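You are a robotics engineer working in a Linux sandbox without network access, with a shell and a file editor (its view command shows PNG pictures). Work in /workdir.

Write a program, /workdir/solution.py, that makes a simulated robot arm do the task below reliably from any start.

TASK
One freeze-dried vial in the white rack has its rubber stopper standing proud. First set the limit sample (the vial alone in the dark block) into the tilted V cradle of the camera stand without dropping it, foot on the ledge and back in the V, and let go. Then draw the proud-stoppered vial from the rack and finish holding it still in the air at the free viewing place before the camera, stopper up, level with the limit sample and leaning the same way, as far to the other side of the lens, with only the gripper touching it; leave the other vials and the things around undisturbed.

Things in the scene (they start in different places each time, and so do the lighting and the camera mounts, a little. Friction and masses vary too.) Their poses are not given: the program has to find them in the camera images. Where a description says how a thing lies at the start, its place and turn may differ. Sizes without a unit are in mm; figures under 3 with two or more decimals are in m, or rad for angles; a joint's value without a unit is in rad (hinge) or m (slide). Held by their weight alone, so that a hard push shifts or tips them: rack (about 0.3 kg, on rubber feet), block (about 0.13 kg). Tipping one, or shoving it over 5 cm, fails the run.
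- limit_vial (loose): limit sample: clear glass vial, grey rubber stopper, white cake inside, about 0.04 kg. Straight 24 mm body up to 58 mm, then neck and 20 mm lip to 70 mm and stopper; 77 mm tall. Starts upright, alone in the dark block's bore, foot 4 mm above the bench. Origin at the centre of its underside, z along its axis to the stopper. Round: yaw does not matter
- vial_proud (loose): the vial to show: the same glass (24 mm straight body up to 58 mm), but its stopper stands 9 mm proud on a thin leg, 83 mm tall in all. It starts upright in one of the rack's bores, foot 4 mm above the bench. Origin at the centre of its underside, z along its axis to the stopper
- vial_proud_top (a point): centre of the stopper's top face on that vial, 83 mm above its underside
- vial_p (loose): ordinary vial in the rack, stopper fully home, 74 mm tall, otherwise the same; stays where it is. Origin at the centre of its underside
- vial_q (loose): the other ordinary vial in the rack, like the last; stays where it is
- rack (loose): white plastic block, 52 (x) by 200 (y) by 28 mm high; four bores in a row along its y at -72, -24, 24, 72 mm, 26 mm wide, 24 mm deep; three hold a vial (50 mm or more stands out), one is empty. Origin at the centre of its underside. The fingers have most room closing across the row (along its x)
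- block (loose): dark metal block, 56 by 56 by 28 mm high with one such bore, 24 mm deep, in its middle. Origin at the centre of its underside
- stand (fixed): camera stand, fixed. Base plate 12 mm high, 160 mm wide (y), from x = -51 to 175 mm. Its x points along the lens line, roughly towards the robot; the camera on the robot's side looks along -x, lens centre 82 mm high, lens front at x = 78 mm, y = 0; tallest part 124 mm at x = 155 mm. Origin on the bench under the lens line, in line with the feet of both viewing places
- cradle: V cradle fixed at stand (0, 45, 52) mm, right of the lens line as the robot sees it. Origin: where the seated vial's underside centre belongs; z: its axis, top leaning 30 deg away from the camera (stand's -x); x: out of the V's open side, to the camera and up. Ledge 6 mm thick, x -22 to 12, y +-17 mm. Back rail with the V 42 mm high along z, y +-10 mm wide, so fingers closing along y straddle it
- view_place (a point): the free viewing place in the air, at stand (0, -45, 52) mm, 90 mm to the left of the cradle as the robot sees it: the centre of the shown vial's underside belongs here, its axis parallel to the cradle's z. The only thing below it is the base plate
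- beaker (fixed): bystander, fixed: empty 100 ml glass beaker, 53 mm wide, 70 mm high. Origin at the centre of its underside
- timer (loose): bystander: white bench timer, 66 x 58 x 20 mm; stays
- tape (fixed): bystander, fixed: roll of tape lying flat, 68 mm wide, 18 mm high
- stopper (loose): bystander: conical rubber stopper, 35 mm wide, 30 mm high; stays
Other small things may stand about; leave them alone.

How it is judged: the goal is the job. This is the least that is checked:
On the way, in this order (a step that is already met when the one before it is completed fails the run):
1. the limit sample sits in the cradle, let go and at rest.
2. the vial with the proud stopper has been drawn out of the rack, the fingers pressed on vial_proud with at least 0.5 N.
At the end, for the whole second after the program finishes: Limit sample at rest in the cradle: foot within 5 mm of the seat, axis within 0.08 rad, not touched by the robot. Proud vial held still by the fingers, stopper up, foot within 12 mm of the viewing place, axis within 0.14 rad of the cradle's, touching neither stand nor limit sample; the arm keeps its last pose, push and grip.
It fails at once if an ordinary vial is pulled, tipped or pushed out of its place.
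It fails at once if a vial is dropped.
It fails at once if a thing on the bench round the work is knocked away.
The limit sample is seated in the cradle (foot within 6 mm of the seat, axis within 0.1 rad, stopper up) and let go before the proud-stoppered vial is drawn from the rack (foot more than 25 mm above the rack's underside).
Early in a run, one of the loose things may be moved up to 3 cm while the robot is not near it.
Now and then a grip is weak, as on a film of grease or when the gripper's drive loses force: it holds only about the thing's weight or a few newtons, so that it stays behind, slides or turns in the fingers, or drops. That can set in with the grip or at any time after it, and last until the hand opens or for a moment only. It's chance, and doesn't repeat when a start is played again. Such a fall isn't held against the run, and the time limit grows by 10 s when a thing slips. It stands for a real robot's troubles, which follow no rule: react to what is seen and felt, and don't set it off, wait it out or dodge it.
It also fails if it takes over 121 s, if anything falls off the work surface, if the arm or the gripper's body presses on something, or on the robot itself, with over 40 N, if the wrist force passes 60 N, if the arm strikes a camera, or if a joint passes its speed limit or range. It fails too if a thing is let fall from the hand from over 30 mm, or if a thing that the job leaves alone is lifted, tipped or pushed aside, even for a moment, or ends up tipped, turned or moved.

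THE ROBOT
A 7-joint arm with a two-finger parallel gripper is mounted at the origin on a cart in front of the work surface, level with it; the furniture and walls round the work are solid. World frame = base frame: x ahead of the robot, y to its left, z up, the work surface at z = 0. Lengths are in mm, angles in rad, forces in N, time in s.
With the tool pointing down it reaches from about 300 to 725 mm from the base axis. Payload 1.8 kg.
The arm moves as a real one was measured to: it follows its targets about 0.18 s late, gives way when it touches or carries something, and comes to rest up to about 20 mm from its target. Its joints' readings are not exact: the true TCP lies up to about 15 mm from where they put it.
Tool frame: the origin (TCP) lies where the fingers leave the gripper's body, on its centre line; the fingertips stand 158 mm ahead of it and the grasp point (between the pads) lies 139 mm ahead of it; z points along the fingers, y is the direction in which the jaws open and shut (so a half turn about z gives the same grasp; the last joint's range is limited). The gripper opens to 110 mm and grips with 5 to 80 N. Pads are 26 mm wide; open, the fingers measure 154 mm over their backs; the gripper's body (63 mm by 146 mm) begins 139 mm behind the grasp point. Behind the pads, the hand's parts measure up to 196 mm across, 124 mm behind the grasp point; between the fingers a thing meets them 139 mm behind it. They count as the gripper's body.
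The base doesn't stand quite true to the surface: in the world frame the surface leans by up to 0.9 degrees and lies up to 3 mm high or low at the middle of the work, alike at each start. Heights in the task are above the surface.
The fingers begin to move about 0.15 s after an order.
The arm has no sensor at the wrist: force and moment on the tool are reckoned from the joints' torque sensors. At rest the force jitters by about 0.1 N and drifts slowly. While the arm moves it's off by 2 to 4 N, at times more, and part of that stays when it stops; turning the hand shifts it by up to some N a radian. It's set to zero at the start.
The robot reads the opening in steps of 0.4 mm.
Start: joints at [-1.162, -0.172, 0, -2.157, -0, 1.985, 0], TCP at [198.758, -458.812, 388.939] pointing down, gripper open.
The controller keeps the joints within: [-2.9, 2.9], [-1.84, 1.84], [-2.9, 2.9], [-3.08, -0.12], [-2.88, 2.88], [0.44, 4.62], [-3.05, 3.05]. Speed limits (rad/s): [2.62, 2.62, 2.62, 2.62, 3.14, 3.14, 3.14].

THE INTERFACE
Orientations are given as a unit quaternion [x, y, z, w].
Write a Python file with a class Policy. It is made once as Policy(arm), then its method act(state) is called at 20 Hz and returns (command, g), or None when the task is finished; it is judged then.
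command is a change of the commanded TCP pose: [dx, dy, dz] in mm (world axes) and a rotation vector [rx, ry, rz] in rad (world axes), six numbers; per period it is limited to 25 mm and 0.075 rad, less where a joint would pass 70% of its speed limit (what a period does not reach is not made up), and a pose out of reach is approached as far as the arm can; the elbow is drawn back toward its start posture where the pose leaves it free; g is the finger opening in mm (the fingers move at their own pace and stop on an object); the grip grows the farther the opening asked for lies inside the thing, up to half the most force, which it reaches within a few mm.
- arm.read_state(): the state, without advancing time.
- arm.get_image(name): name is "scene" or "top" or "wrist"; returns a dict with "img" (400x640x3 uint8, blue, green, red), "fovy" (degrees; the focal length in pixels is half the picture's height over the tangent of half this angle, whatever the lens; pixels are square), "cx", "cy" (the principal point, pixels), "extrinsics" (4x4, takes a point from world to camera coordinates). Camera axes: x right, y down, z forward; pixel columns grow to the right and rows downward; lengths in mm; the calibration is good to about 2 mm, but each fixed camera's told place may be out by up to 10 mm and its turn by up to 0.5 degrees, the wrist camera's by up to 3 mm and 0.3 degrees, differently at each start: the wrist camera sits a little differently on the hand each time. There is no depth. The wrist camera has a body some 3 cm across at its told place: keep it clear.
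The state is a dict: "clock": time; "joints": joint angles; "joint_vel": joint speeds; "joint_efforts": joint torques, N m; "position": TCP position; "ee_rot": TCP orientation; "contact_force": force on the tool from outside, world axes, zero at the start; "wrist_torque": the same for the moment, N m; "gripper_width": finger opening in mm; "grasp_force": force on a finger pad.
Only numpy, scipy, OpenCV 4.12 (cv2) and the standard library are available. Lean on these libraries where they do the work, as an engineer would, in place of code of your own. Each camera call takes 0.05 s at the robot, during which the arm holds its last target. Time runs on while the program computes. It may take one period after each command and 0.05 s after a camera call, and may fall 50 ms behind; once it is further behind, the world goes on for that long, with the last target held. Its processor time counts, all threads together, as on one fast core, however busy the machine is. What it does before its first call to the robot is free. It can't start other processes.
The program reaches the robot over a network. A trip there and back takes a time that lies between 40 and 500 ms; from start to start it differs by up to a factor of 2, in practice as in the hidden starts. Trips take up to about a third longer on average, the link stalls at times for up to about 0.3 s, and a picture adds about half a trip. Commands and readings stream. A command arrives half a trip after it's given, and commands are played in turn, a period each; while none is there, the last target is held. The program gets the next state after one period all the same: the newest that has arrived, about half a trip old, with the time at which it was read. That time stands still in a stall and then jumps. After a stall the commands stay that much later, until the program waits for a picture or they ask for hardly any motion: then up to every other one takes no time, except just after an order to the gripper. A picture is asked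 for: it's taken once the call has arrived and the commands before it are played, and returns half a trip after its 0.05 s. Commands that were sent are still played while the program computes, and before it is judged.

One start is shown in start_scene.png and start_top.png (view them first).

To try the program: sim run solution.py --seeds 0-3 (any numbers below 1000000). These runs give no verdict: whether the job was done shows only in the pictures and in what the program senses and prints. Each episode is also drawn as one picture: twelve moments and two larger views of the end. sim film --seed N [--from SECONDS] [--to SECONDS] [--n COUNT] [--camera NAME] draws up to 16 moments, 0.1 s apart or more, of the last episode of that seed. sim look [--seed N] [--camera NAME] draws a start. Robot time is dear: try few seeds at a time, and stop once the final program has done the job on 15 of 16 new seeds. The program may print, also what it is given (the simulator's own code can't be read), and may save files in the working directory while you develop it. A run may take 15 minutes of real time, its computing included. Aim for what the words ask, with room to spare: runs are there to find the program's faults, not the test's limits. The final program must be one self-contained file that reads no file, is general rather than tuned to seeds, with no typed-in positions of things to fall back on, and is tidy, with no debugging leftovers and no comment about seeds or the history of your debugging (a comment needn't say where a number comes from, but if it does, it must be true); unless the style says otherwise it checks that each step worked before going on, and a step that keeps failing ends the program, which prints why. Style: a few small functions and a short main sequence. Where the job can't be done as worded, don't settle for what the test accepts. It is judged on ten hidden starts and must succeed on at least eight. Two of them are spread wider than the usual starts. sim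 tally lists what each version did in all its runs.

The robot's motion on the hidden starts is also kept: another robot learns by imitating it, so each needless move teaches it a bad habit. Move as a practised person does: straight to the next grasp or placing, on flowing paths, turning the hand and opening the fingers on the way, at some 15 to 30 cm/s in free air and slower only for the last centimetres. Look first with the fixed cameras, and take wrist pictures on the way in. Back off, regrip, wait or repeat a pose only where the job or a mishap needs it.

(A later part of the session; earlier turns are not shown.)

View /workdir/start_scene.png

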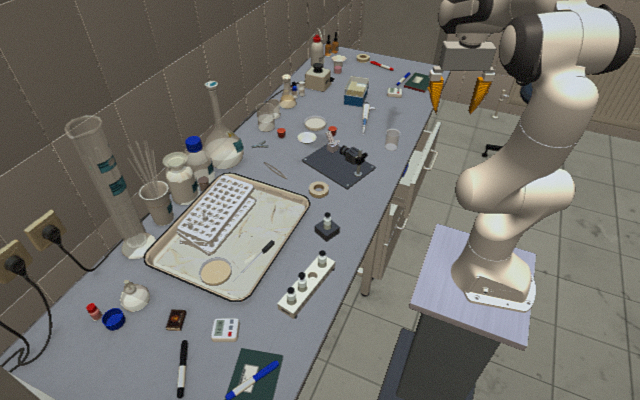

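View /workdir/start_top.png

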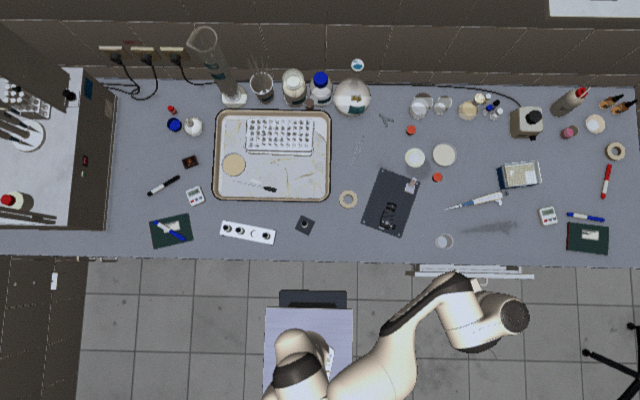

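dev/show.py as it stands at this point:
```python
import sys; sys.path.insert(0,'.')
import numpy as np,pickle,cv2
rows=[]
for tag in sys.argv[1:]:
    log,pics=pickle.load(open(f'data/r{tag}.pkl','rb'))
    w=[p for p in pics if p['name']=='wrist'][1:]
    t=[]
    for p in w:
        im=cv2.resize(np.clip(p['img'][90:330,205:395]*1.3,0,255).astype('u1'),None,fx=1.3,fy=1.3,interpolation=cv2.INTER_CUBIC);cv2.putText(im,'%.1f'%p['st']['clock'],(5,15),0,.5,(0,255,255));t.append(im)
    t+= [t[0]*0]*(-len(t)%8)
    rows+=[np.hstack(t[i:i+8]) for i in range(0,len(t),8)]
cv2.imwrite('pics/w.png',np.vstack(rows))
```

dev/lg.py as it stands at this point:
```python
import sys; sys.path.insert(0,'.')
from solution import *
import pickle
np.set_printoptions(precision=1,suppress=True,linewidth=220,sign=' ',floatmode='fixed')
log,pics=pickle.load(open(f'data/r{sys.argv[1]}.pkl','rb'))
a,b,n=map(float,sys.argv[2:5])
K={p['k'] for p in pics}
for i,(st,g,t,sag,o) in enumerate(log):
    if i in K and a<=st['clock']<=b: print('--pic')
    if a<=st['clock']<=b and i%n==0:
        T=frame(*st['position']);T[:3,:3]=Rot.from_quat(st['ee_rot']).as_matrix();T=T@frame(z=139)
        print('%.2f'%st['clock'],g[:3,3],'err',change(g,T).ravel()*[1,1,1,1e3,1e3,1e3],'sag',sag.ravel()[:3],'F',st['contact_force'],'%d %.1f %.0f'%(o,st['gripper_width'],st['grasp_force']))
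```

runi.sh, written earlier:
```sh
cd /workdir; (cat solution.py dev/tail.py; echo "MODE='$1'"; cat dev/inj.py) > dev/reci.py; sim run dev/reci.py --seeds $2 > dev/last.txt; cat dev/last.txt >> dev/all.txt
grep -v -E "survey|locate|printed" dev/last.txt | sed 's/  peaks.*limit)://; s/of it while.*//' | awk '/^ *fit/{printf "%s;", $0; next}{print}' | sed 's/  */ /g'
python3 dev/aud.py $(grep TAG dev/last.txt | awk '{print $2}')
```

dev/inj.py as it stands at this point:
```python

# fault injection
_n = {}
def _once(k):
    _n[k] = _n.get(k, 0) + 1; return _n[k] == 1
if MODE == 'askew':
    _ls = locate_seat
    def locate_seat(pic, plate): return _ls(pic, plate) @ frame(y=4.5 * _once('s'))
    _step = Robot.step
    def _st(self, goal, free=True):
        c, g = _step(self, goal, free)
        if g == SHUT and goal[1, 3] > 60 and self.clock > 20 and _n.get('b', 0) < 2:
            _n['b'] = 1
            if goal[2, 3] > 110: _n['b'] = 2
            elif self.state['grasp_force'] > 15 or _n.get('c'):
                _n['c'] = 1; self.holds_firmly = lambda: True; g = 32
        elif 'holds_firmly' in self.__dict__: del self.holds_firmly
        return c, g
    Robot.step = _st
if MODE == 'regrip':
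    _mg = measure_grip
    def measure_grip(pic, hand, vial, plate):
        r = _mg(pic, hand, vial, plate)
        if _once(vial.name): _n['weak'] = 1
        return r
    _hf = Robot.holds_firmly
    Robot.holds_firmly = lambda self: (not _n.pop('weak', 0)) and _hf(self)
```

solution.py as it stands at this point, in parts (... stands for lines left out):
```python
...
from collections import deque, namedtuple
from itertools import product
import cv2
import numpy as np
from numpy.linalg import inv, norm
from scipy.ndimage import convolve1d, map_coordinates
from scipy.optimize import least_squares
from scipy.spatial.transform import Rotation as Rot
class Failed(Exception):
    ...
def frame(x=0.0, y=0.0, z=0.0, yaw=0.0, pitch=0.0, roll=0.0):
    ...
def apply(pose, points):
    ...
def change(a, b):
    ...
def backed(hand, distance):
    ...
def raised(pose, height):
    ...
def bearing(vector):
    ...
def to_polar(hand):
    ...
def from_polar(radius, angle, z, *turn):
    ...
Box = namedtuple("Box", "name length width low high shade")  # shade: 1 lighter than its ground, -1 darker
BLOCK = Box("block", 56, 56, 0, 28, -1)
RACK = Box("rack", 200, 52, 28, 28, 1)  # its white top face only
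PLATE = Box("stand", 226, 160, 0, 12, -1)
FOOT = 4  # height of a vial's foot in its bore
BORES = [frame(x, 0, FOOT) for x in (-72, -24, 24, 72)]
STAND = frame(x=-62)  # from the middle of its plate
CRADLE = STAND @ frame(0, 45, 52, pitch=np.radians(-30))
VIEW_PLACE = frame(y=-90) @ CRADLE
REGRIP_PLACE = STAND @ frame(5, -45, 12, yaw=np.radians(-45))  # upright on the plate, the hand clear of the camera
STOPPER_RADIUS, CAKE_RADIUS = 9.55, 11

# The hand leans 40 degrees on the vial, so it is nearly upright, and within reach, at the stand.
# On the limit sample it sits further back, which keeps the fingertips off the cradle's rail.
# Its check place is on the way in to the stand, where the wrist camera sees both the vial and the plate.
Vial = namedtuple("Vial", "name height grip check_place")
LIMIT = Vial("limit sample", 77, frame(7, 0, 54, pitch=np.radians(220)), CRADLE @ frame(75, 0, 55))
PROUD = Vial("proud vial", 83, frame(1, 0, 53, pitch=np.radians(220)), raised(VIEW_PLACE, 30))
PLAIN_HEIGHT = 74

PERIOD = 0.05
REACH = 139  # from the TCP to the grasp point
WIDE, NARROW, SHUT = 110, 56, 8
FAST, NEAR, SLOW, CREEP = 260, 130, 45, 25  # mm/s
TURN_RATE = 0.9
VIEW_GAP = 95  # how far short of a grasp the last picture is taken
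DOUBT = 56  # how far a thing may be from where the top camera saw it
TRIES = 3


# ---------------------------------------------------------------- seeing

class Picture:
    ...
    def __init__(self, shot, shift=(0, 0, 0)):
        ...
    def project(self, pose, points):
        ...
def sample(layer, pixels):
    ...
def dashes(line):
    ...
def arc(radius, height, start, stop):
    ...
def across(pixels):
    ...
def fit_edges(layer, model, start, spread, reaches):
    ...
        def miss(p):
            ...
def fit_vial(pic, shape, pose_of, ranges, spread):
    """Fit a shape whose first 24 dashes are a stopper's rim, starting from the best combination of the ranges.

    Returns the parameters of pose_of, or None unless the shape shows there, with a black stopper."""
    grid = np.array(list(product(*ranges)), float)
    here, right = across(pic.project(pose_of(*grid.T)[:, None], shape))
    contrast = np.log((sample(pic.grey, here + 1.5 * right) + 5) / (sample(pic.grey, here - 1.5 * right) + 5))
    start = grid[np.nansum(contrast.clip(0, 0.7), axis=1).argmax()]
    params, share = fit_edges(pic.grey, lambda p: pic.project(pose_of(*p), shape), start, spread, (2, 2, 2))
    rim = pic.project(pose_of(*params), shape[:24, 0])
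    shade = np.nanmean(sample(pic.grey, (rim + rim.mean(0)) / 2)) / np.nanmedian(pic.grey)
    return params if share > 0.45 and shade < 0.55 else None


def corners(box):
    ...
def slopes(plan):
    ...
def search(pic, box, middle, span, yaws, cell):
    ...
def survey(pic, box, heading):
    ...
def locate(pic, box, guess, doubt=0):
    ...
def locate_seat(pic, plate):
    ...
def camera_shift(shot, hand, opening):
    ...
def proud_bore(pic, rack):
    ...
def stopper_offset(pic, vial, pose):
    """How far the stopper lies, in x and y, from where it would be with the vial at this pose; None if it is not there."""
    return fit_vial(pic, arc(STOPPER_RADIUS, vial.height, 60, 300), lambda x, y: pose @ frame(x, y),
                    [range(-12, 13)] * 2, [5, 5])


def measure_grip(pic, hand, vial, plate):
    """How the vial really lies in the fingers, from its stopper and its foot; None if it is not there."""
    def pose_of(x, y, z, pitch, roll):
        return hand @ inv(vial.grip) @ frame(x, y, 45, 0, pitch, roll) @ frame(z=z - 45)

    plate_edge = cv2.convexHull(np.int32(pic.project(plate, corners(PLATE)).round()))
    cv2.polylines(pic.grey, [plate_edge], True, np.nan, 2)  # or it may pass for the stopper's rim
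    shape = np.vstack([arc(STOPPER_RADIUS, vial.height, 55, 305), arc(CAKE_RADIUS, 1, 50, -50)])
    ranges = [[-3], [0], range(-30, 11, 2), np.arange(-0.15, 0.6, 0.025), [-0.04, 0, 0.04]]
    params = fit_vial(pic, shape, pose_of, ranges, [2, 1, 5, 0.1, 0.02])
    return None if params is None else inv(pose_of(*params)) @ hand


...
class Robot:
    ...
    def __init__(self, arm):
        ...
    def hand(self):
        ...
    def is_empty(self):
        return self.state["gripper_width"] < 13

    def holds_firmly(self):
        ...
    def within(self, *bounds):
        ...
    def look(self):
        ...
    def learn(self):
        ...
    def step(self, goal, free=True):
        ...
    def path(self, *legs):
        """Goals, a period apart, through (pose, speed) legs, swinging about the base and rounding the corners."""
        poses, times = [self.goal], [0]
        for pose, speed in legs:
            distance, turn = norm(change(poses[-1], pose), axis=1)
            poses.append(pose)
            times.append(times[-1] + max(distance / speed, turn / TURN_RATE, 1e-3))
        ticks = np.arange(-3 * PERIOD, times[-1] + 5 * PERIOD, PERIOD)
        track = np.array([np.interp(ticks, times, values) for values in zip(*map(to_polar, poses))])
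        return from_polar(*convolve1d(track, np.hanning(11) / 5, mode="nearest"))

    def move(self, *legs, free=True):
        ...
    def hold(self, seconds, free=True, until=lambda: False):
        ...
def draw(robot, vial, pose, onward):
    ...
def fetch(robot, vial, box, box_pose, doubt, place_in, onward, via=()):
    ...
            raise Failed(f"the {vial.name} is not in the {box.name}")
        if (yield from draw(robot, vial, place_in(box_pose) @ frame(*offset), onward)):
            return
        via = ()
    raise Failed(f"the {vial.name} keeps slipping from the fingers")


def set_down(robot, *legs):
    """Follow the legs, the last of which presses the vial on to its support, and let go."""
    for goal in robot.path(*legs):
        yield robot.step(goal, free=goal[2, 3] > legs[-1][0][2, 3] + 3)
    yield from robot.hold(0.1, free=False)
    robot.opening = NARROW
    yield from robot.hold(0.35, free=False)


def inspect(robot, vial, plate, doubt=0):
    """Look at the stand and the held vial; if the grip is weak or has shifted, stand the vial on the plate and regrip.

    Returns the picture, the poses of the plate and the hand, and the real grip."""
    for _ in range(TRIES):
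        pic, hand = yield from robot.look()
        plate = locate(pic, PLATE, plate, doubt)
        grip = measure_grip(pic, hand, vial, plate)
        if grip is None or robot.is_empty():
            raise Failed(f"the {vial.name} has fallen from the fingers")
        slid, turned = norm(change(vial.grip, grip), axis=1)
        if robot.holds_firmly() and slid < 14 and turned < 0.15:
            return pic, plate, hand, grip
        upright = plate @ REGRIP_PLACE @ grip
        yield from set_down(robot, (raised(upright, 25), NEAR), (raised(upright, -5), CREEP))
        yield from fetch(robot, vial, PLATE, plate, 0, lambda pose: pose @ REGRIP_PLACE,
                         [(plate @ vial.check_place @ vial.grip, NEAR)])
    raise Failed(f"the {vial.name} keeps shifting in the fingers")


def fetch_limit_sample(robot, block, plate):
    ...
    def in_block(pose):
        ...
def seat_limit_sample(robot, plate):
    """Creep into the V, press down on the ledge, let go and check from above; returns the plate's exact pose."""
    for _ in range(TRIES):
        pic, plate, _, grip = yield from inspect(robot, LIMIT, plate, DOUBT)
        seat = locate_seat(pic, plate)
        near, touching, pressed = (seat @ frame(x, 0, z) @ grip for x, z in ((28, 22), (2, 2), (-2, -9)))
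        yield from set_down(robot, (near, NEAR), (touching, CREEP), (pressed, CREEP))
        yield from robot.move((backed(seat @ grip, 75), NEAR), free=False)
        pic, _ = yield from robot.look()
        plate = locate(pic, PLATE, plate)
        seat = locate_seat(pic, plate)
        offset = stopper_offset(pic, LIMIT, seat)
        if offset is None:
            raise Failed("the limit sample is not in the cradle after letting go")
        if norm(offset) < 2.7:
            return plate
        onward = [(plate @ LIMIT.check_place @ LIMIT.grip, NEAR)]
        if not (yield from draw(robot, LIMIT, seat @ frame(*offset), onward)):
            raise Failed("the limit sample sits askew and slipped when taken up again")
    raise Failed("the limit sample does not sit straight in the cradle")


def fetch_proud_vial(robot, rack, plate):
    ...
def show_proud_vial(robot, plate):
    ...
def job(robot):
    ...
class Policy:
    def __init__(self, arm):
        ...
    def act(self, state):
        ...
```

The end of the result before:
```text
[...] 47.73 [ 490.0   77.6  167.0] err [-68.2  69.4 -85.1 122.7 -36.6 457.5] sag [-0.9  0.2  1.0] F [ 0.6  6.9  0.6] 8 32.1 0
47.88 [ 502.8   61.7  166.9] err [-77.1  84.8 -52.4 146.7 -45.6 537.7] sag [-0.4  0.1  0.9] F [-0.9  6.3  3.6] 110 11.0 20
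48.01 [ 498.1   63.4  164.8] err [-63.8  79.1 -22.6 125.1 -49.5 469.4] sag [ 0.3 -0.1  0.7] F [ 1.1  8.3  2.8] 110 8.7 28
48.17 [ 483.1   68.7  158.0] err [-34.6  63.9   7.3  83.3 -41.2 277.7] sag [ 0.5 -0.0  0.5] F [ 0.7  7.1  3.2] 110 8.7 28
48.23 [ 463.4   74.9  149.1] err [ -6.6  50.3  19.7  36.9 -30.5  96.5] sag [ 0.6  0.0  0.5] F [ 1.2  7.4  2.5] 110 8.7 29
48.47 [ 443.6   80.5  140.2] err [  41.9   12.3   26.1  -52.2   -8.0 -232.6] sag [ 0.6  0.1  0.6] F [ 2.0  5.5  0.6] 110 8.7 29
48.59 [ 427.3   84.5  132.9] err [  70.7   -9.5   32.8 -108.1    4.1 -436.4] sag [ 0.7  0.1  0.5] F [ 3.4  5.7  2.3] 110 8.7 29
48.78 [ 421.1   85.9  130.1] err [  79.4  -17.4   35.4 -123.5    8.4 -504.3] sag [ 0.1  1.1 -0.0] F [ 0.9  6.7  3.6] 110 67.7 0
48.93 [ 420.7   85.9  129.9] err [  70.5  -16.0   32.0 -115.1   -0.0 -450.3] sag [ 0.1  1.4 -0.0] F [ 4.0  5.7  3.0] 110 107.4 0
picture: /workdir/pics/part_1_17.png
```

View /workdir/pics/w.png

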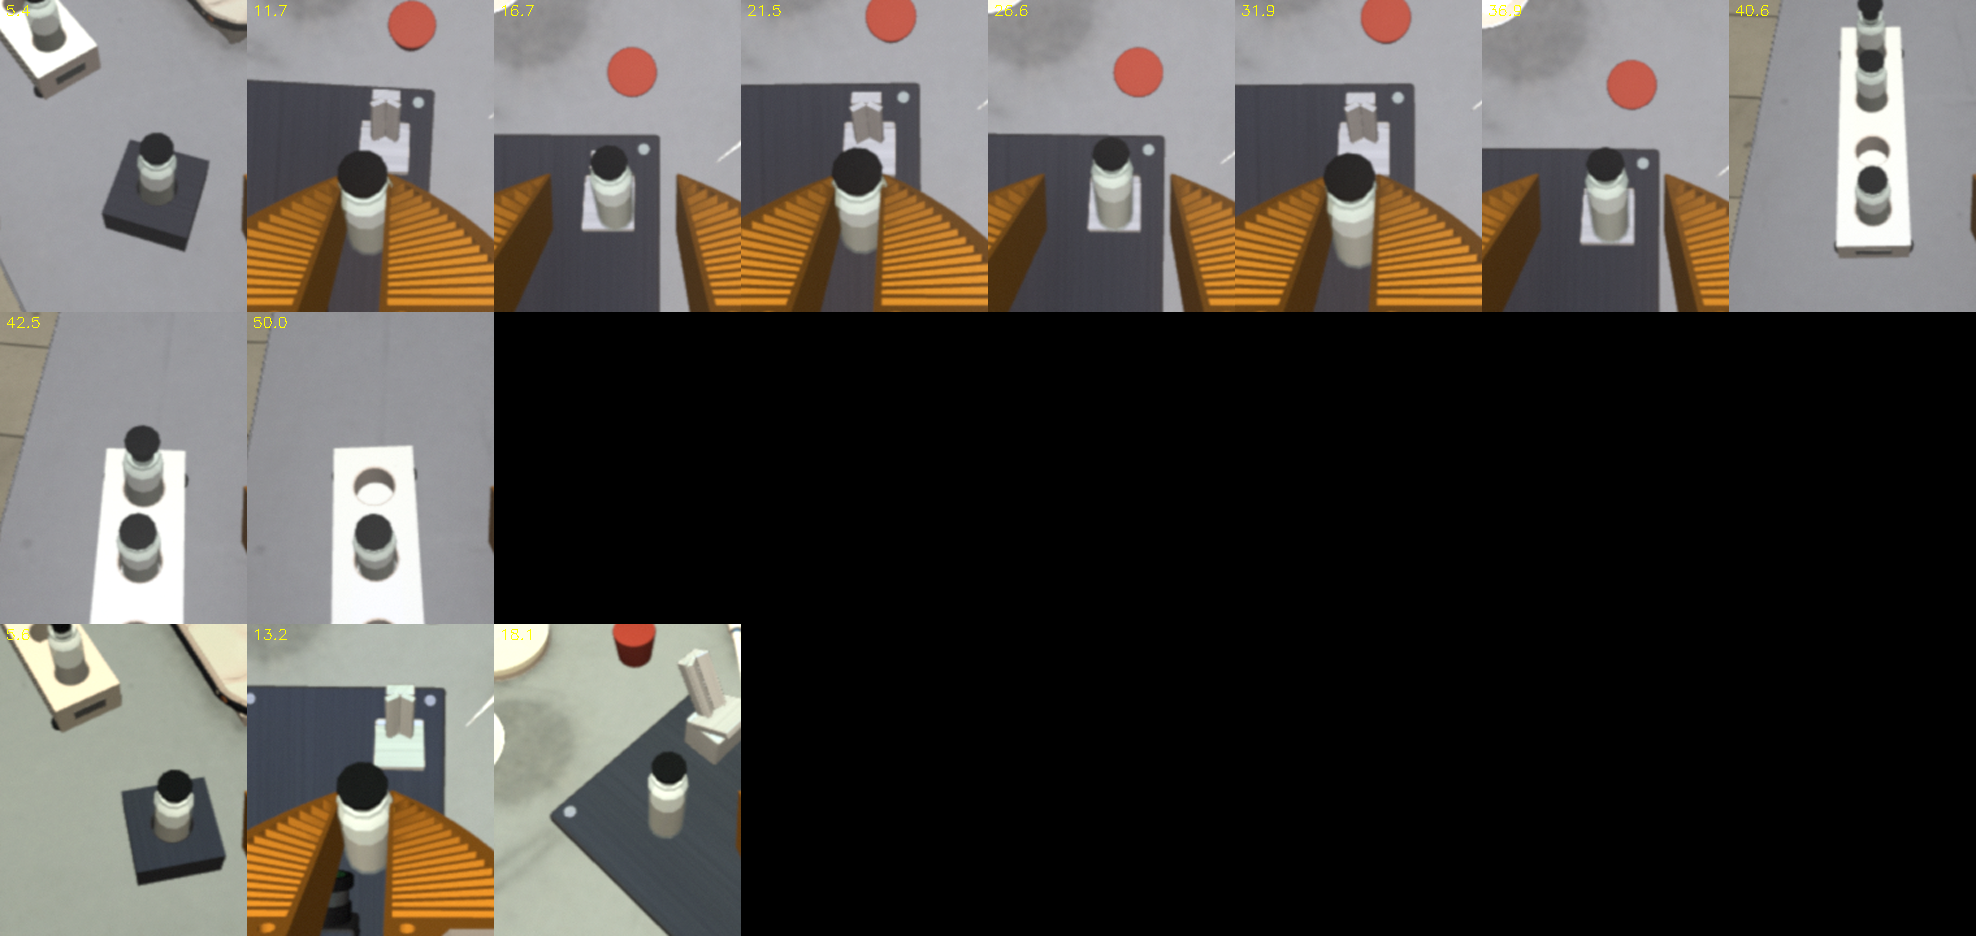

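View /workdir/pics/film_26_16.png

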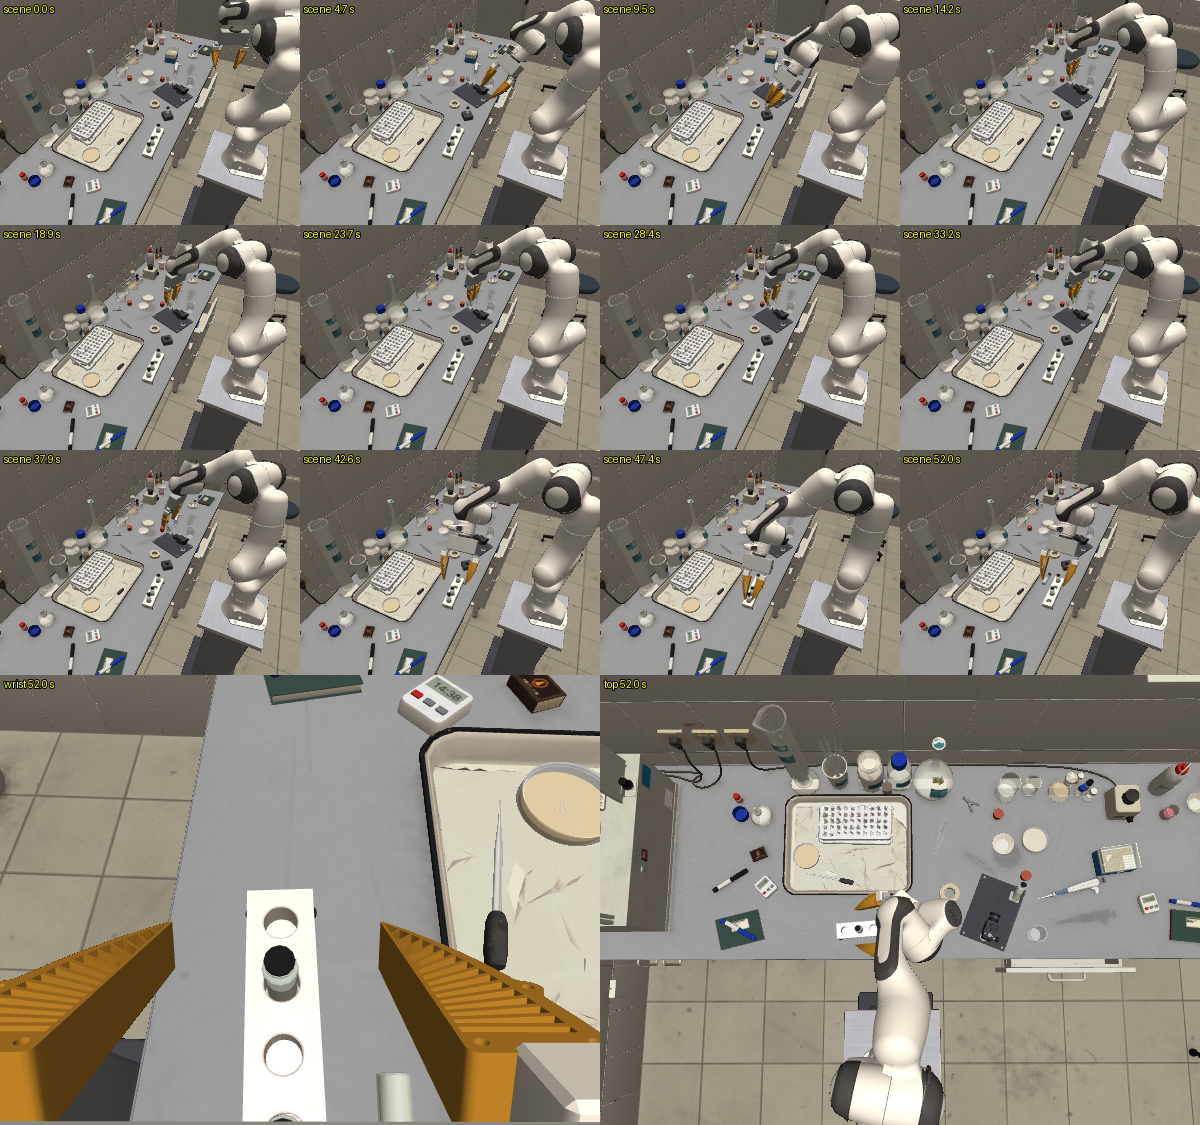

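```bash
cd /workdir; python3 - <<'E'
s=open('solution.py').read()
def rep(a,b):
    global s
    assert s.count(a)==1,(a,s.count(a)); s=s.replace(a,b)
rep('''["gripper_width"] < 13
''','''["gripper_width"] < 13 and self.state["grasp_force"] < 5
''')
rep("TURN_RATE = 0.9\n","TURN_COST = 290  # mm of path that a radian's turn counts for\n")
rep("max(distance / speed, turn / TURN_RATE, 1e-3))","max(distance, turn * TURN_COST, 0.1) / speed)")
rep("yaw=np.radians(-45))","yaw=np.radians(-65))")
rep('''        yield from set_down(robot, (raised(upright, 25), NEAR), (raised(upright, -5), CREEP))
''','''        yield from robot.move((raised(upright, 20), NEAR))
        yield from robot.hold(1.5, until=lambda: robot.within(4, 4, 4))
        yield from set_down(robot, (raised(upright, -6), CREEP))
''')
rep("((28, 22), (2, 2), (-2, -9))","((28, 25), (1.5, 4.5), (-1.5, -10))")
rep("free=goal[2, 3] > legs[-1][0][2, 3] + 3)","free=goal[2, 3] > legs[-1][0][2, 3] + 5)")
open('solution.py','w').write(s)
t=open('dev/tail.py').read()
a=t.index("def set_down")
t=t[:a]+'''def set_down(robot, *legs):
    F = []
    for c in _set(robot, *legs):
        F.append(robot.state['contact_force']); yield c
    if len(legs) < 2: return
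    v = legs[-2][0] @ inv(LIMIT.grip)
    print('down', (inv(v) @ robot.hand() @ inv(LIMIT.grip) @ frame(z=20))[:3, 3] - [-1.5, 0, 15.5], 'F', (F[-1] - np.mean(F[-32:-22], 0)) @ v[:3, :3], round(robot.clock, 1))
'''
open('dev/tail.py','w').write(t)
t=open('dev/inj.py').read()
a=t.index("if MODE == 'askew'");b=t.index("if MODE == 'regrip'")
t=t[:a]+'''if MODE == 'behind':
    _step = Robot.step
    def _st(self, goal, free=True):
        c, g = _step(self, goal, free)
        k = goal[1, 3] > 60 and self.clock > 20
        if g == SHUT and not _n.get(k):
            if self.hand()[2, 3] > 110: _n[k] = 1; del self.holds_firmly
            else: self.holds_firmly = lambda: self.state['gripper_width'] < 40; g = 34
        return c, g
    Robot.step = _st
'''+t[b:]
open('dev/inj.py','w').write(t)
E
bash dev/runi.sh regrip 17-18; bash dev/runi.sh behind 19
```

```text
seed 17: ran (118.01 s, 0.99 s 
 {'wrist_N': 7.4, 'joint_speed': 0.44}
 fit [-0. 0.7]; fit [-1.5 -0. 3.6 -1.2 -1.1]; fit [-8.4 9.9]; fit [-3.2 -1.4 2.7 26.8 -3.8]; fit [12.1 10. ]; fit [ 4.7 -0.1 4.1 -0.3 -0.5]; down [ 2.43 -1.35 3.13] F [8.31 0.2 2.87] 49.1
 fit [-0.2 -1.1]; fit [ 0.4 72.6]; fit [ 0.3 73.2]; fit None; fit [ 0.5 82.9]; fit [0.1 0.5]; fit [-3.3 0.1 0.7 -0.3 -0. ]; final [14.64 2.41 14.78] 0.015
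 fit [-5.1 7.6]; fit [-3.4 0.2 4.6 20.5 0.2]; final [ 4.7 0.89 29.35] 0.235
 fit [14.3 6.6]; fit [-2.2 -1.5 5.5 15.5 -2.1]; final [ 7.94 -1.43 29.24] 0.18
 fit [ 7.6 11.6]; REGRIP 110.0083
 Stopped: the proud vial keeps shifting in the fingers
 TAG 983464
seed 18: ran (70.75 s, 1.4 s 
 {'wrist_N': 7.58, 'joint_speed': 0.42}
 fit [-0.2 0.6]; fit [-2.7 -0. 0.4 -1. -2.4]; fit [-6.4 10.3]; fit [ 5.6 0. 5.9 -0.2 -0.5]; down [ 2.54 -1.09 3.59] F [ 8.08 -3.12 3.24] 32.5
 fit [ 0.1 -0.2]; fit [ 0.3 73.3]; fit [ 0.5 74. ]; fit None; fit [ 0.4 82.8]; fit [0.5 0.4]; REGRIP 43.3667
 fit [-1.6 0.1 0.7 -0.6 -0.5]; final [16.56 2.37 17.72] 0.007
 fit [-7.8 9.1]; fit [ 4.6 0.1 5.3 -0.6 -0. ]; final [20.22 0.5 28.46] 0.02
 fit [ 4.7 0.1 5.5 -0.5 0.1]; final [-0.95 0.4 2.27] 0.001
 TAG 025063
seed 17 drawn, picture: /workdir/pics/film_29_17.png
seed 18 drawn, picture: /workdir/pics/film_29_18.png
2 run
983464 block moved [ 4.  -0.9 -0.5] (1.0) rack moved [2.1 1.  1. ] (1.0)  |  9.3:w21/f40 25.1:w21/f40 26.6:w23/f5 30.0:w20/f40 40.9:w20/f40 59.6:w19/f40 76.2:w19/f40 92.9:w19/f40 109.5:w19/f40 109.8:w23/f0 111.8:w19/f40
025063 block moved [ 4.5  0.8 -0.1] (1.0) rack moved [ 0.3 -0.2  0.2] (1.0)  |  8.8:w21/f40 24.2:w21/f40 42.7:w21/f40 42.9:w23/f0 44.8:w19/f40 60.4:w19/f40
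seed 19: ran (64.46 s, 1.2 s 
 {'wrist_N': 5.41, 'joint_speed': 0.51}
 fit [-0.2 0.7]; LOST 11.6167
 fit [0. 0.4]; fit [-0.7 0.1 2.8 -1.3 -1.1]; down [ 3.37 -0.29 1.79] F [ 6.58 -2.4 3.11] 25.4
 fit [ 0.5 -0.2]; fit [ 0.5 82.1]; fit [ 0.6 73.6]; fit None; fit [ 0.6 73.1]; fit [0.8 0.4]; LOST 39.5833
 fit [0.8 0.3]; LOST 47.9833
 fit [ 0.8 -0.1]; fit [-1.6 0.1 -0.9 -0.2 -1. ]; final [14.94 3.91 17.53] 0.007
 fit [-1.4 0.1 -0.2 -0. -1.1]; final [0.34 0.63 2.53] 0.003
 TAG 029688
seed 19 drawn, picture: /workdir/pics/film_30_19.png
1 run
029688 block moved [ 4.  -1.6  0.8] (1.0) rack moved [ 0.7 -0.2 -0.3] (1.0)  |  17.9:w21/f40 54.4:w21/f40
```

```bash
cd /workdir; python3 dev/show.py 983464 025063; grep -A14 -E "seed 1[78]: ran \((118|70)" dev/all.txt | grep -E "stand"; python3 dev/lg.py 983464 13.5 28 6
```

View /workdir/pics/w.png

```text
    survey stand [ 480. -356.    0.] 2.62
    locate stand [ 490.64 -380.22   -6.63] 2.63
    locate stand [ 496.83 -379.44   -6.35] 2.63
    locate stand [ 490.38 -380.33   -7.29] 2.63
    locate stand [ 496.68 -379.79   -5.91] 2.63
    survey stand [ 472. -308.    0.] 2.71
    locate stand [ 468.92 -333.53   -6.06] 2.73
    locate stand [ 475.31 -332.49   -6.9 ] 2.73
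    locate stand [ 468.43 -333.6    -6.41] 2.73
13.53 [ 498.6 -416.5  184.7] err [ -1.1   0.3   1.7 -18.0 -23.0  40.8] sag [ 2.6  1.6 -3.2] F [-1.0 -1.8  0.4] 8 20.8 40
13.82 [ 505.6 -411.0  173.2] err [ -8.2  -5.1  13.2  12.7  23.3 156.3] sag [ 2.8  2.1 -3.5] F [-1.0 -1.9 -0.2] 8 20.8 40
14.12 [ 513.1 -405.2  161.0] err [-17.3 -10.3  25.8  59.2  75.0 264.6] sag [ 2.2  2.6 -3.5] F [-0.5 -0.5 -1.0] 8 20.8 40
14.44 [ 520.5 -399.2  148.8] err [-21.5 -14.2  33.9 111.8 111.9 299.6] sag [ 1.9  2.7 -3.4] F [-1.1 -0.4  0.7] 8 20.8 40
14.71 [ 527.8 -393.1  136.6] err [-18.2 -16.7  34.9 132.4 114.4 313.3] sag [ 2.2  2.7 -3.2] F [ 0.7  1.8  0.8] 8 20.8 40
15.00 [ 535.0 -386.8  124.4] err [-18.3 -18.2  32.7 141.4 107.1 319.4] sag [ 2.3  2.5 -3.2] F [ 0.1 -0.5  0.6] 8 20.8 40
15.32 [ 542.2 -380.5  112.2] err [-20.3 -17.4  33.7 148.7  96.2 322.1] sag [ 2.3  2.4 -3.2] F [-0.6 -1.1 -0.8] 8 20.8 40
15.62 [ 549.2 -374.0  100.0] err [-23.4 -19.3  36.1 151.4  83.2 322.2] sag [ 2.2  2.4 -3.2] F [ 1.0 -1.0  0.9] 8 20.8 40
15.90 [ 556.3 -367.4   87.8] err [-24.0 -17.6  36.1 160.5  60.5 334.9] sag [ 1.8  2.5 -3.1] F [-0.0 -0.3  1.2] 8 20.8 40
16.24 [ 562.3 -361.4   77.1] err [-23.9 -10.5  29.5 159.8  21.0 315.5] sag [ 1.4  2.9 -3.1] F [ 1.5  0.1 -0.5] 8 20.8 40
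16.54 [ 563.2 -360.6   75.7] err [-19.1  -3.8  19.8 112.8  11.0 205.9] sag [ 0.6  3.6 -3.2] F [-0.2 -1.2  0.1] 8 20.8 40
16.84 [ 563.2 -360.6   75.7] err [-12.9   2.6   7.9  57.5   9.9  82.6] sag [-0.1  4.4 -3.3] F [ 1.1 -1.0 -0.5] 8 20.8 40
17.06 [ 563.2 -360.6   75.7] err [-6.1  5.3  0.5 23.0 11.6 27.9] sag [-1.5  5.6 -3.2] F [ 0.4 -1.0 -0.7] 8 20.8 40
17.43 [ 563.2 -360.6   74.8] err [-2.5 -0.5 -0.2  9.7  9.0 13.6] sag [-1.8  5.1 -4.4] F [ 0.3  0.1 -2.1] 8 20.8 40
17.72 [ 563.2 -360.6   68.2] err [-2.1 -1.7  7.8  6.1  8.2 13.4] sag [-2.3  3.4 -3.6] F [-0.5  1.9 -1.5] 8 20.8 40
17.99 [ 563.2 -360.6   60.7] err [-0.7 -2.5 16.0  0.7  3.3  7.8] sag [-2.5  3.5 -2.9] F [-0.7  0.8 -1.0] 8 20.8 40
18.34 [ 563.2 -360.6   53.2] err [-0.2 -1.2 21.5 -2.7  1.1  3.3] sag [-2.2  3.4 -3.0] F [ 0.9  0.6 -0.0] 8 20.8 40
18.65 [ 563.2 -360.6   49.7] err [-2.6 -0.0 17.1 -4.3  7.1 -3.4] sag [-2.2  3.4 -3.0] F [ 1.1  0.8  1.4] 8 20.8 40
18.93 [ 563.2 -360.6   49.7] err [-3.2 -1.0 12.2 -8.4 10.0 -9.0] sag [-2.2  3.4 -3.0] F [ 1.2  0.4  1.2] 56 20.8 40
19.20 [ 563.3 -359.8   50.8] err [ -3.3  -2.0  10.9 -11.8  10.0 -10.4] sag [-2.8  3.2 -1.5] F [-0.9  2.1  5.0] 110 20.8 40
19.52 [ 566.3 -330.2   91.8] err [ -6.3 -31.6 -30.1 -19.9  16.6 -10.2] sag [-4.7  2.5  5.9] F [-1.2  2.5  4.8] 110 20.8 40
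19.85 [ 567.8 -302.0  131.2] err [-10.8 -60.4 -76.8 -25.9  31.0 -14.8] sag [-6.4  2.1  5.2] F [ 0.7 -1.1 -2.4] 110 55.9 0
--pic
20.08 [ 567.8 -301.4  132.1] err [ -7.8 -59.0 -77.7 -26.4  28.8 -10.8] sag [-7.2  2.2  3.2] F [-0.5 -1.9 -2.0] 56 105.5 1
21.21 [ 564.6 -315.8  119.3] err [ 17.6  10.5   8.0 -18.0 -31.0  -9.9] sag [ 3.5 -0.7 -0.3] F [ 2.4  0.4  0.1] 56 110.0 0
21.52 [ 560.8 -341.8   91.9] err [ 21.5  36.5  35.4 -18.0 -31.1 -11.9] sag [ 6.2 -1.5 -1.3] F [ 2.6  0.3 -0.2] 56 110.0 0
21.79 [ 559.7 -355.7   75.3] err [ 16.8  47.6  48.7 -12.9 -15.0  -9.8] sag [ 6.9 -2.0 -2.5] F [ 1.9 -0.0  0.4] 56 57.1 0
22.15 [ 559.0 -364.3   65.0] err [ -5.1  31.8  40.2   5.8   7.7 -25.0] sag [ 4.4 -2.4 -1.7] F [ 0.7  0.0 -0.0] 56 55.9 0
22.46 [ 558.6 -368.7   59.7] err [-11.4  19.3  21.6  14.2  16.2 -21.7] sag [-1.2 -2.1 -1.2] F [ 1.2 -1.4  0.5] 56 55.9 0
22.74 [ 558.6 -368.8   59.6] err [-10.9  15.0  13.8  16.5  15.8 -11.2] sag [-4.4 -0.0 -2.5] F [ 2.0  0.5  1.0] 56 55.9 0
23.02 [ 558.6 -368.8   59.6] err [-10.8   9.2   4.8  17.1  17.2   1.9] sag [-5.2  1.4 -2.1] F [ 2.2 -1.1 -0.4] 56 55.9 0
23.36 [ 558.6 -368.8   59.6] err [-5.9  6.6  2.4 12.2 16.5 10.3] sag [-7.1  3.5 -0.5] F [ 1.5 -0.9 -0.0] 56 55.9 0
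23.65 [ 558.6 -368.8   59.6] err [-4.2  4.7  3.8  9.2 13.8  9.9] sag [-8.2  4.7  0.7] F [ 2.6 -0.9  0.3] 56 55.9 0
23.96 [ 558.6 -368.8   59.6] err [-3.2  2.9  2.9  6.1  9.2  7.4] sag [-8.7  4.8  1.1] F [ 1.1 -1.3  0.9] 56 55.9 0
24.23 [ 558.6 -368.8   59.6] err [-1.8  1.0  1.1  3.6  5.3  4.4] sag [-9.1  5.0  1.2] F [ 1.0 -1.5  1.6] 8 55.9 0
24.56 [ 558.6 -368.8   59.6] err [-0.8  0.0 -0.1  2.1  2.4  1.2] sag [-9.2  4.9  1.0] F [ 1.7 -1.2  1.2] 8 55.9 0
24.76 [ 558.6 -368.8   59.6] err [-0.4 -0.1 -0.3  1.8  1.3  0.2] sag [-9.2  4.8  0.9] F [ 2.1 -0.6  1.6] 8 55.9 0
25.14 [ 558.6 -368.8   60.8] err [-0.2 -0.4 -1.5  1.4  0.5 -0.3] sag [-3.9  2.0  0.9] F [ 2.2 -0.4  1.7] 8 21.2 40
25.46 [ 558.6 -368.8   78.0] err [ -0.2  -0.4 -18.7   1.4   0.3  -0.5] sag [-0.7  0.4  0.9] F [ 2.4 -0.3  1.8] 8 21.2 40
25.72 [ 558.6 -368.8  134.2] err [  0.0  -0.5 -74.8  -0.2  -0.5  -1.6] sag [-6.1  2.8  0.7] F [ 1.9 -0.8  1.2] 8 21.2 40
26.00 [ 555.8 -373.4  170.2] err [   3.1    3.3 -110.1  -34.9   -0.8  -68.7] sag [-5.6  2.1  1.0] F [ 1.5 -1.2 -0.1] 8 21.2 40
26.26 [ 550.8 -381.6  171.5] err [  13.2   11.0 -100.1  -92.3  -22.9 -192.1] sag [-1.8  0.4  0.4] F [ 1.4 -1.6 -3.5] 8 21.2 40
26.60 [ 545.5 -389.7  172.7] err [  26.5   12.3  -31.6 -155.4  -49.4 -299.4] sag [-0.1 -0.6  0.3] F [ 1.3 -1.1  1.5] 8 22.7 5
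26.96 [ 540.2 -397.8  174.0] err [  24.2   12.3   -1.2 -171.9  -51.3 -321.8] sag [ 1.6 -1.8  0.4] F [ 2.6 -1.1  0.4] 8 22.7 5
27.24 [ 534.7 -405.8  175.2] err [  18.4   11.5   -8.5 -161.5  -55.0 -332.8] sag [ 2.0 -2.6  0.1] F [ 0.9 -1.7 -1.4] 8 22.7 5
27.50 [ 529.2 -413.8  176.4] err [  17.4   14.8   -8.3 -155.6  -66.8 -352.4] sag [ 2.2 -3.2 -0.5] F [ 1.2  0.2 -0.3] 8 22.7 5
27.82 [ 523.5 -421.6  177.6] err [  15.4   16.9   -8.5 -135.0  -77.6 -348.0] sag [ 2.3 -3.6 -1.0] F [ 1.4  0.3  1.0] 8 22.7 5
```

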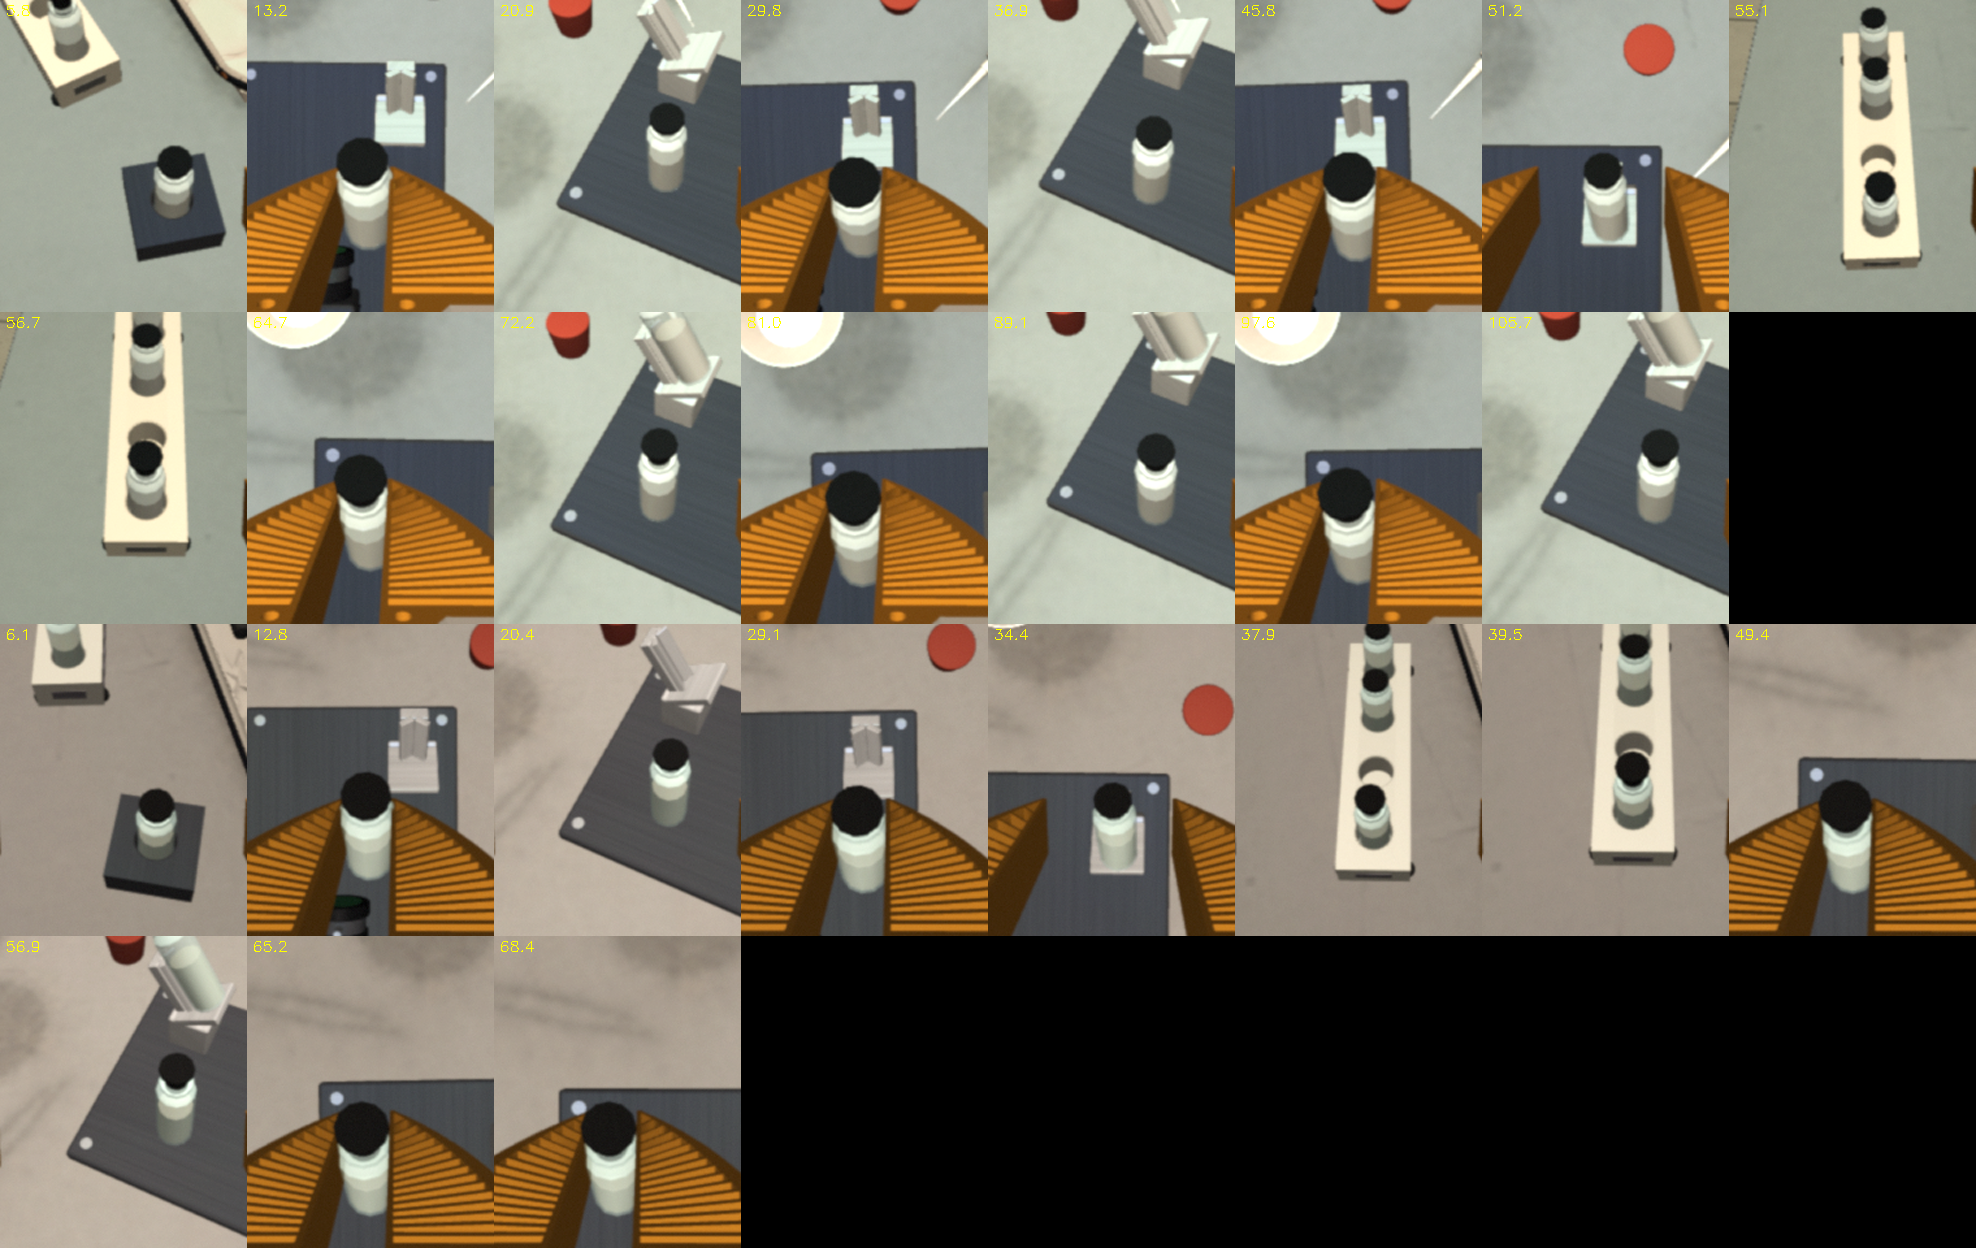

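```bash
cd /workdir; python3 - <<'E'
s=open('solution.py').read()
def rep(a,b):
    global s
    assert s.count(a)==1,(a,s.count(a)); s=s.replace(a,b)
rep('''    contrast = np.log((sample(pic.grey, here + 1.5 * right) + 5) / (sample(pic.grey, here - 1.5 * right) + 5))
''','''    bench = np.nanmedian(pic.grey)
    tone = np.log(pic.grey.clip(0, 0.8 * bench) + 5)  # edges between light shades, within the vial, do not count
    contrast = sample(tone, here + 1.5 * right) - sample(tone, here - 1.5 * right)
''')
rep(" / np.nanmedian(pic.grey)\n"," / bench\n")
rep("share > 0.45 and","share > 0.4 and")
rep("[[-3], [0], range(-30, 11, 2), np.arange(-0.15, 0.6, 0.025), [-0.04, 0, 0.04]]","[range(-7, 8, 3), [0], range(-27, 10, 3), np.arange(-0.12, 0.58, 0.03), [-0.04, 0, 0.04]]")
rep("[range(-12, 13)] * 2","[range(-20, 21)] * 2")
rep("(-1.5, -10))","(-1, -10))")
open('solution.py','w').write(s)
E
cat > dev/grips.py <<'E'
import sys,glob,time; sys.path.insert(0,'.')
import solution as S
from solution import *
import pickle
np.set_printoptions(precision=1,suppress=True,linewidth=200)
fv=S.fit_vial;L=[]
def g(*a):
    t=time.process_time();r=fv(*a);L.append((r,time.process_time()-t));return r
S.fit_vial=g
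for f in sorted(glob.glob('data/r*.pkl')):
    log,pics=pickle.load(open(f,'rb'));w=[p for p in pics if p['name']=='wrist'];top=Picture([p for p in pics if p['name']=='top'][0])
    class A:
        def read_state(s): return w[0]['st']
        def get_image(s,n): return w[0]
    r=Robot(A());plate=survey(top,PLATE,np.pi);rack=survey(top,RACK,-np.pi/2);block=survey(top,BLOCK,0);o=[];v=LIMIT;bore=None
    for p in w[1:]:
        pic=Picture(p,r.shift);h=inv(p['extrinsics'])@r.mount;wd=p['st']['gripper_width'];yaw=to_polar(h)[3]
        try:
          if wd<25 and h[1,3]<-200:
            plate=locate(pic,PLATE,plate,56);measure_grip(pic,h,v,plate);x=L[-1][0];o.append('G%s'%(None if x is None else (x*[1,1,1,100,100])[[0,2,3,4]]))
          elif wd>100 and yaw>.5 and plate is not None and len(o)>1 and any(k[0]=='G' for k in o):
            v=PROUD;rack=locate(pic,RACK,rack,56 if bore is None else 0)
            if bore is None: bore=proud_bore(pic,rack);o.append('H%s'%[0 if x is None else round(x[1]) for x,_ in L[-4:]])
            else: o.append('R%s'%stopper_offset(pic,PROUD,rack@bore))
          elif wd>100 and yaw>.5:
            block=locate(pic,BLOCK,block,56);o.append('B%s'%stopper_offset(pic,LIMIT,frame(*block[:3,3],bearing(block[:,3])-np.radians(105))@frame(z=4)))
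          elif wd>100: o.append('P%s'%stopper_offset(pic,v,locate(pic,PLATE,plate)@REGRIP_PLACE))
          elif wd>50: plate=locate(pic,PLATE,plate);o.append('S%s'%stopper_offset(pic,LIMIT,locate_seat(pic,plate)))
        except Failed as e: o.append(str(e))
    print(f[6:12],' '.join(o).replace('  ',' '))
print(max(t for _,t in L))
E
python3 dev/grips.py
```

```text
000282 B[-0.4 0.6] G[-2.9 -1.4 0.6 0.5] S[1.7 4. ] G[-3.4 -0.5 0.1 -1.9] S[-3. -1.1] G[ 2.7 3.3 -5.8 -0. ] S[-0.9 0.9] H[82, 74, 0, 74] R[0.2 0.3] RNone
002090 B[-0.5 0.4] G[-0.3 2.3 -1.1 -1.7] S[0.8 0.8] H[82, 73, 0, 74] R[0.4 0.2] G[-4.5 2.3 0.8 4.4] G[-4.5 2.5 0.5 4.2] G[-4.5 2.5 0.5 4.2]
006894 B[0. 0.7] G[-2.6 0.1 -1. -1. ] S[1. 1.2] H[73, 82, 0, 73] R[0.3 0.2] G[-1.4 3.3 0.5 1.1] G[-1.1 3.9 0.6 1.1]
008750 B[-0.2 0.6] G[ 2.3 7.4 0.8 -0.1] S[-0.7 -0.7] H[73, 82, 0, 74] R[-0.1 0.5] G[-3.9 -1.5 0.8 0.5] G[-3.8 -1.5 0.9 0.1] G[-3.8 -1.5 0.9 0.3]
010056 B[0. 0.7] G[-1.4 1.7 -0.3 -1.1] S[1.2 2. ] H[73, 82, 0, 73] R[0.4 0.3] G[-1.2 1.6 0.  0.2] G[-1.2 1.6 -0.  0.1]
011707 B[-0.3 0.7] G[-0.5 2.4 -1.3 -0.9] S[-0. -0.8] H[73, 73, 0, 83] R[-0.1 0.6] G[-3.5 1.8 -0.6 2.6]
014934 PNone G[ 4.1 -3.4 -4.1 3.9] G[ 4.6 -3.8 -8.6 4.1] S[-1. -1.4] H[73, 82, 0, 73] R[0.4 0.2] G[-4. -0.5 -3.3 0. ]
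018093 B[-0.2 0.7] G[ 1.8 5.7 1.1 -0.8] S[0.9 0.8] H[82, 73, 0, 73] R[ 0.8 -0. ] G[-1.8 2.5 2.1 -1.1] G[-1.5 2.6 1.3 -1.6]
019417 B[-0.  0.8] G[-0.9 2.6 -0.9 -0.6] S[0.7 1.3] H[72, 82, 0, 73] R[-0.  0.3] G[-1.8 -1.1 -0.4 -0.6] G[-1.3 0.1 -0. -0.6]
025063 B[-0.2 0.6] G[-3.4 -1.3 -1.6 -2.3] P[-6.4 10.3] G[ 5.4 5.5 -0.3 -0.5] S[ 0.1 -0.2] H[73, 74, 0, 83] R[0.5 0.4] G[-1.5 1.1 -0.5 -0.5] P[-7.8 9.1] G[ 4.9 5.8 -0.4 -0. ] G[ 4.8 5.7 -0.5 0. ]
025834 B[-0.1 0.6] G[-0.7 2.2 -0.9 -0.7] S[1.8 2.9] H[82, 74, 0, 74] R[0.4 0.4] G[-3.  2.  0.6 0.9] G[-3.1 1.8 0.4 1.1]
029688 B[-0.2 0.7] B[-0.  0.4] G[-0.5 3.4 -1. -1.1] S[ 0.5 -0.2] H[82, 74, 0, 73] R[0.8 0.4] R[0.8 0.3] R[ 0.8 -0.1] G[-1.3 0.1 0.1 -1. ] G[-1.1 0.6 0.2 -1.1]
035884 B[-0.1 0.5] G[-0.7 0.9 -1.1 -1. ] S[0.4 0.2] H[72, 82, 0, 73] R[0.5 0.2] G[-6.9 -1.7 -0.1 3.4]
953748 B[-0.2 0.2] G[-1.5 1.6 -0.6 -0.3] S[0.6 1.5] H[72, 73, 0, 83] R[ 0.4 -0.1] G[-2.2 2.6 0. -0.9] G[-2.1 3.3 0.4 -1.3]
976816 B[-0.  0.7] G[ 0.5 4.3 -0.8 -0.5] S[0.3 0.6] H[73, 82, 0, 74] R[0.4 0.3] G[-6.  1.3 0.3 3.9] G[-6.  1.7 0.3 3.8]
979751 B[-0.3 0.4] G[-1.7 2.7 0.4 -3.7] S[-1.5 -0.6] H[82, 74, 0, 74] R[0.1 0. ] G[-5.9 -2.4 -0. -2.9]
980039 B[-0.1 0.3] G[-0.7 3.4 -1.3 -3.7] S[1.5 1.7] H[72, 73, 0, 82] R[0.5 0.1] G[-1.6 1.  0.1 0.1] G[-1.7 0.8 -0.1 0.1]
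983464 B[-0.1 0.7] G[-1.4 3.7 -1.2 -1.1] P[-8.4 9.9] G[ 4.9 4.2 5.2 -0.1] P[12.1 10. ] G[ 4.9 4.7 -0.1 -0.5] S[-0.2 -1.1] H[73, 73, 0, 83] R[0.1 0.5] G[-3.7 -0.2 -0.6 -0. ] P[-5.1 7.6] G[ 5.7 5.2 -0.5 -0.3] P[14.3 6.6] G[4.8 6.5 0.1 1.1] P[ 7.6 11.6]
994894 B[-0.1 0.9] G[ 2.5 6.9 -0.5 -0.2] S[-0.4 0.3] H[70, 79, 0, 71] R[ 0.3 -0. ] G[-0.8 0.6 -0.3 -0.4] G[-0.9 0.8 0.6 -1.1]
997122 B[-0.  0.7] G[-2.7 -1.6 -1.1 -3.2] S[-0.5 0.1] H[82, 73, 0, 73] R[ 0.9 -0. ] G[-1.2 -0.5 0.8 -0. ] G[-1.2 0.2 1.8 -0.4]
0.20425769100000046
/workdir/solution.py:172: RuntimeWarning: Mean of empty slice
  shade = np.nanmean(sample(pic.grey, (rim + rim.mean(0)) / 2)) / bench
```

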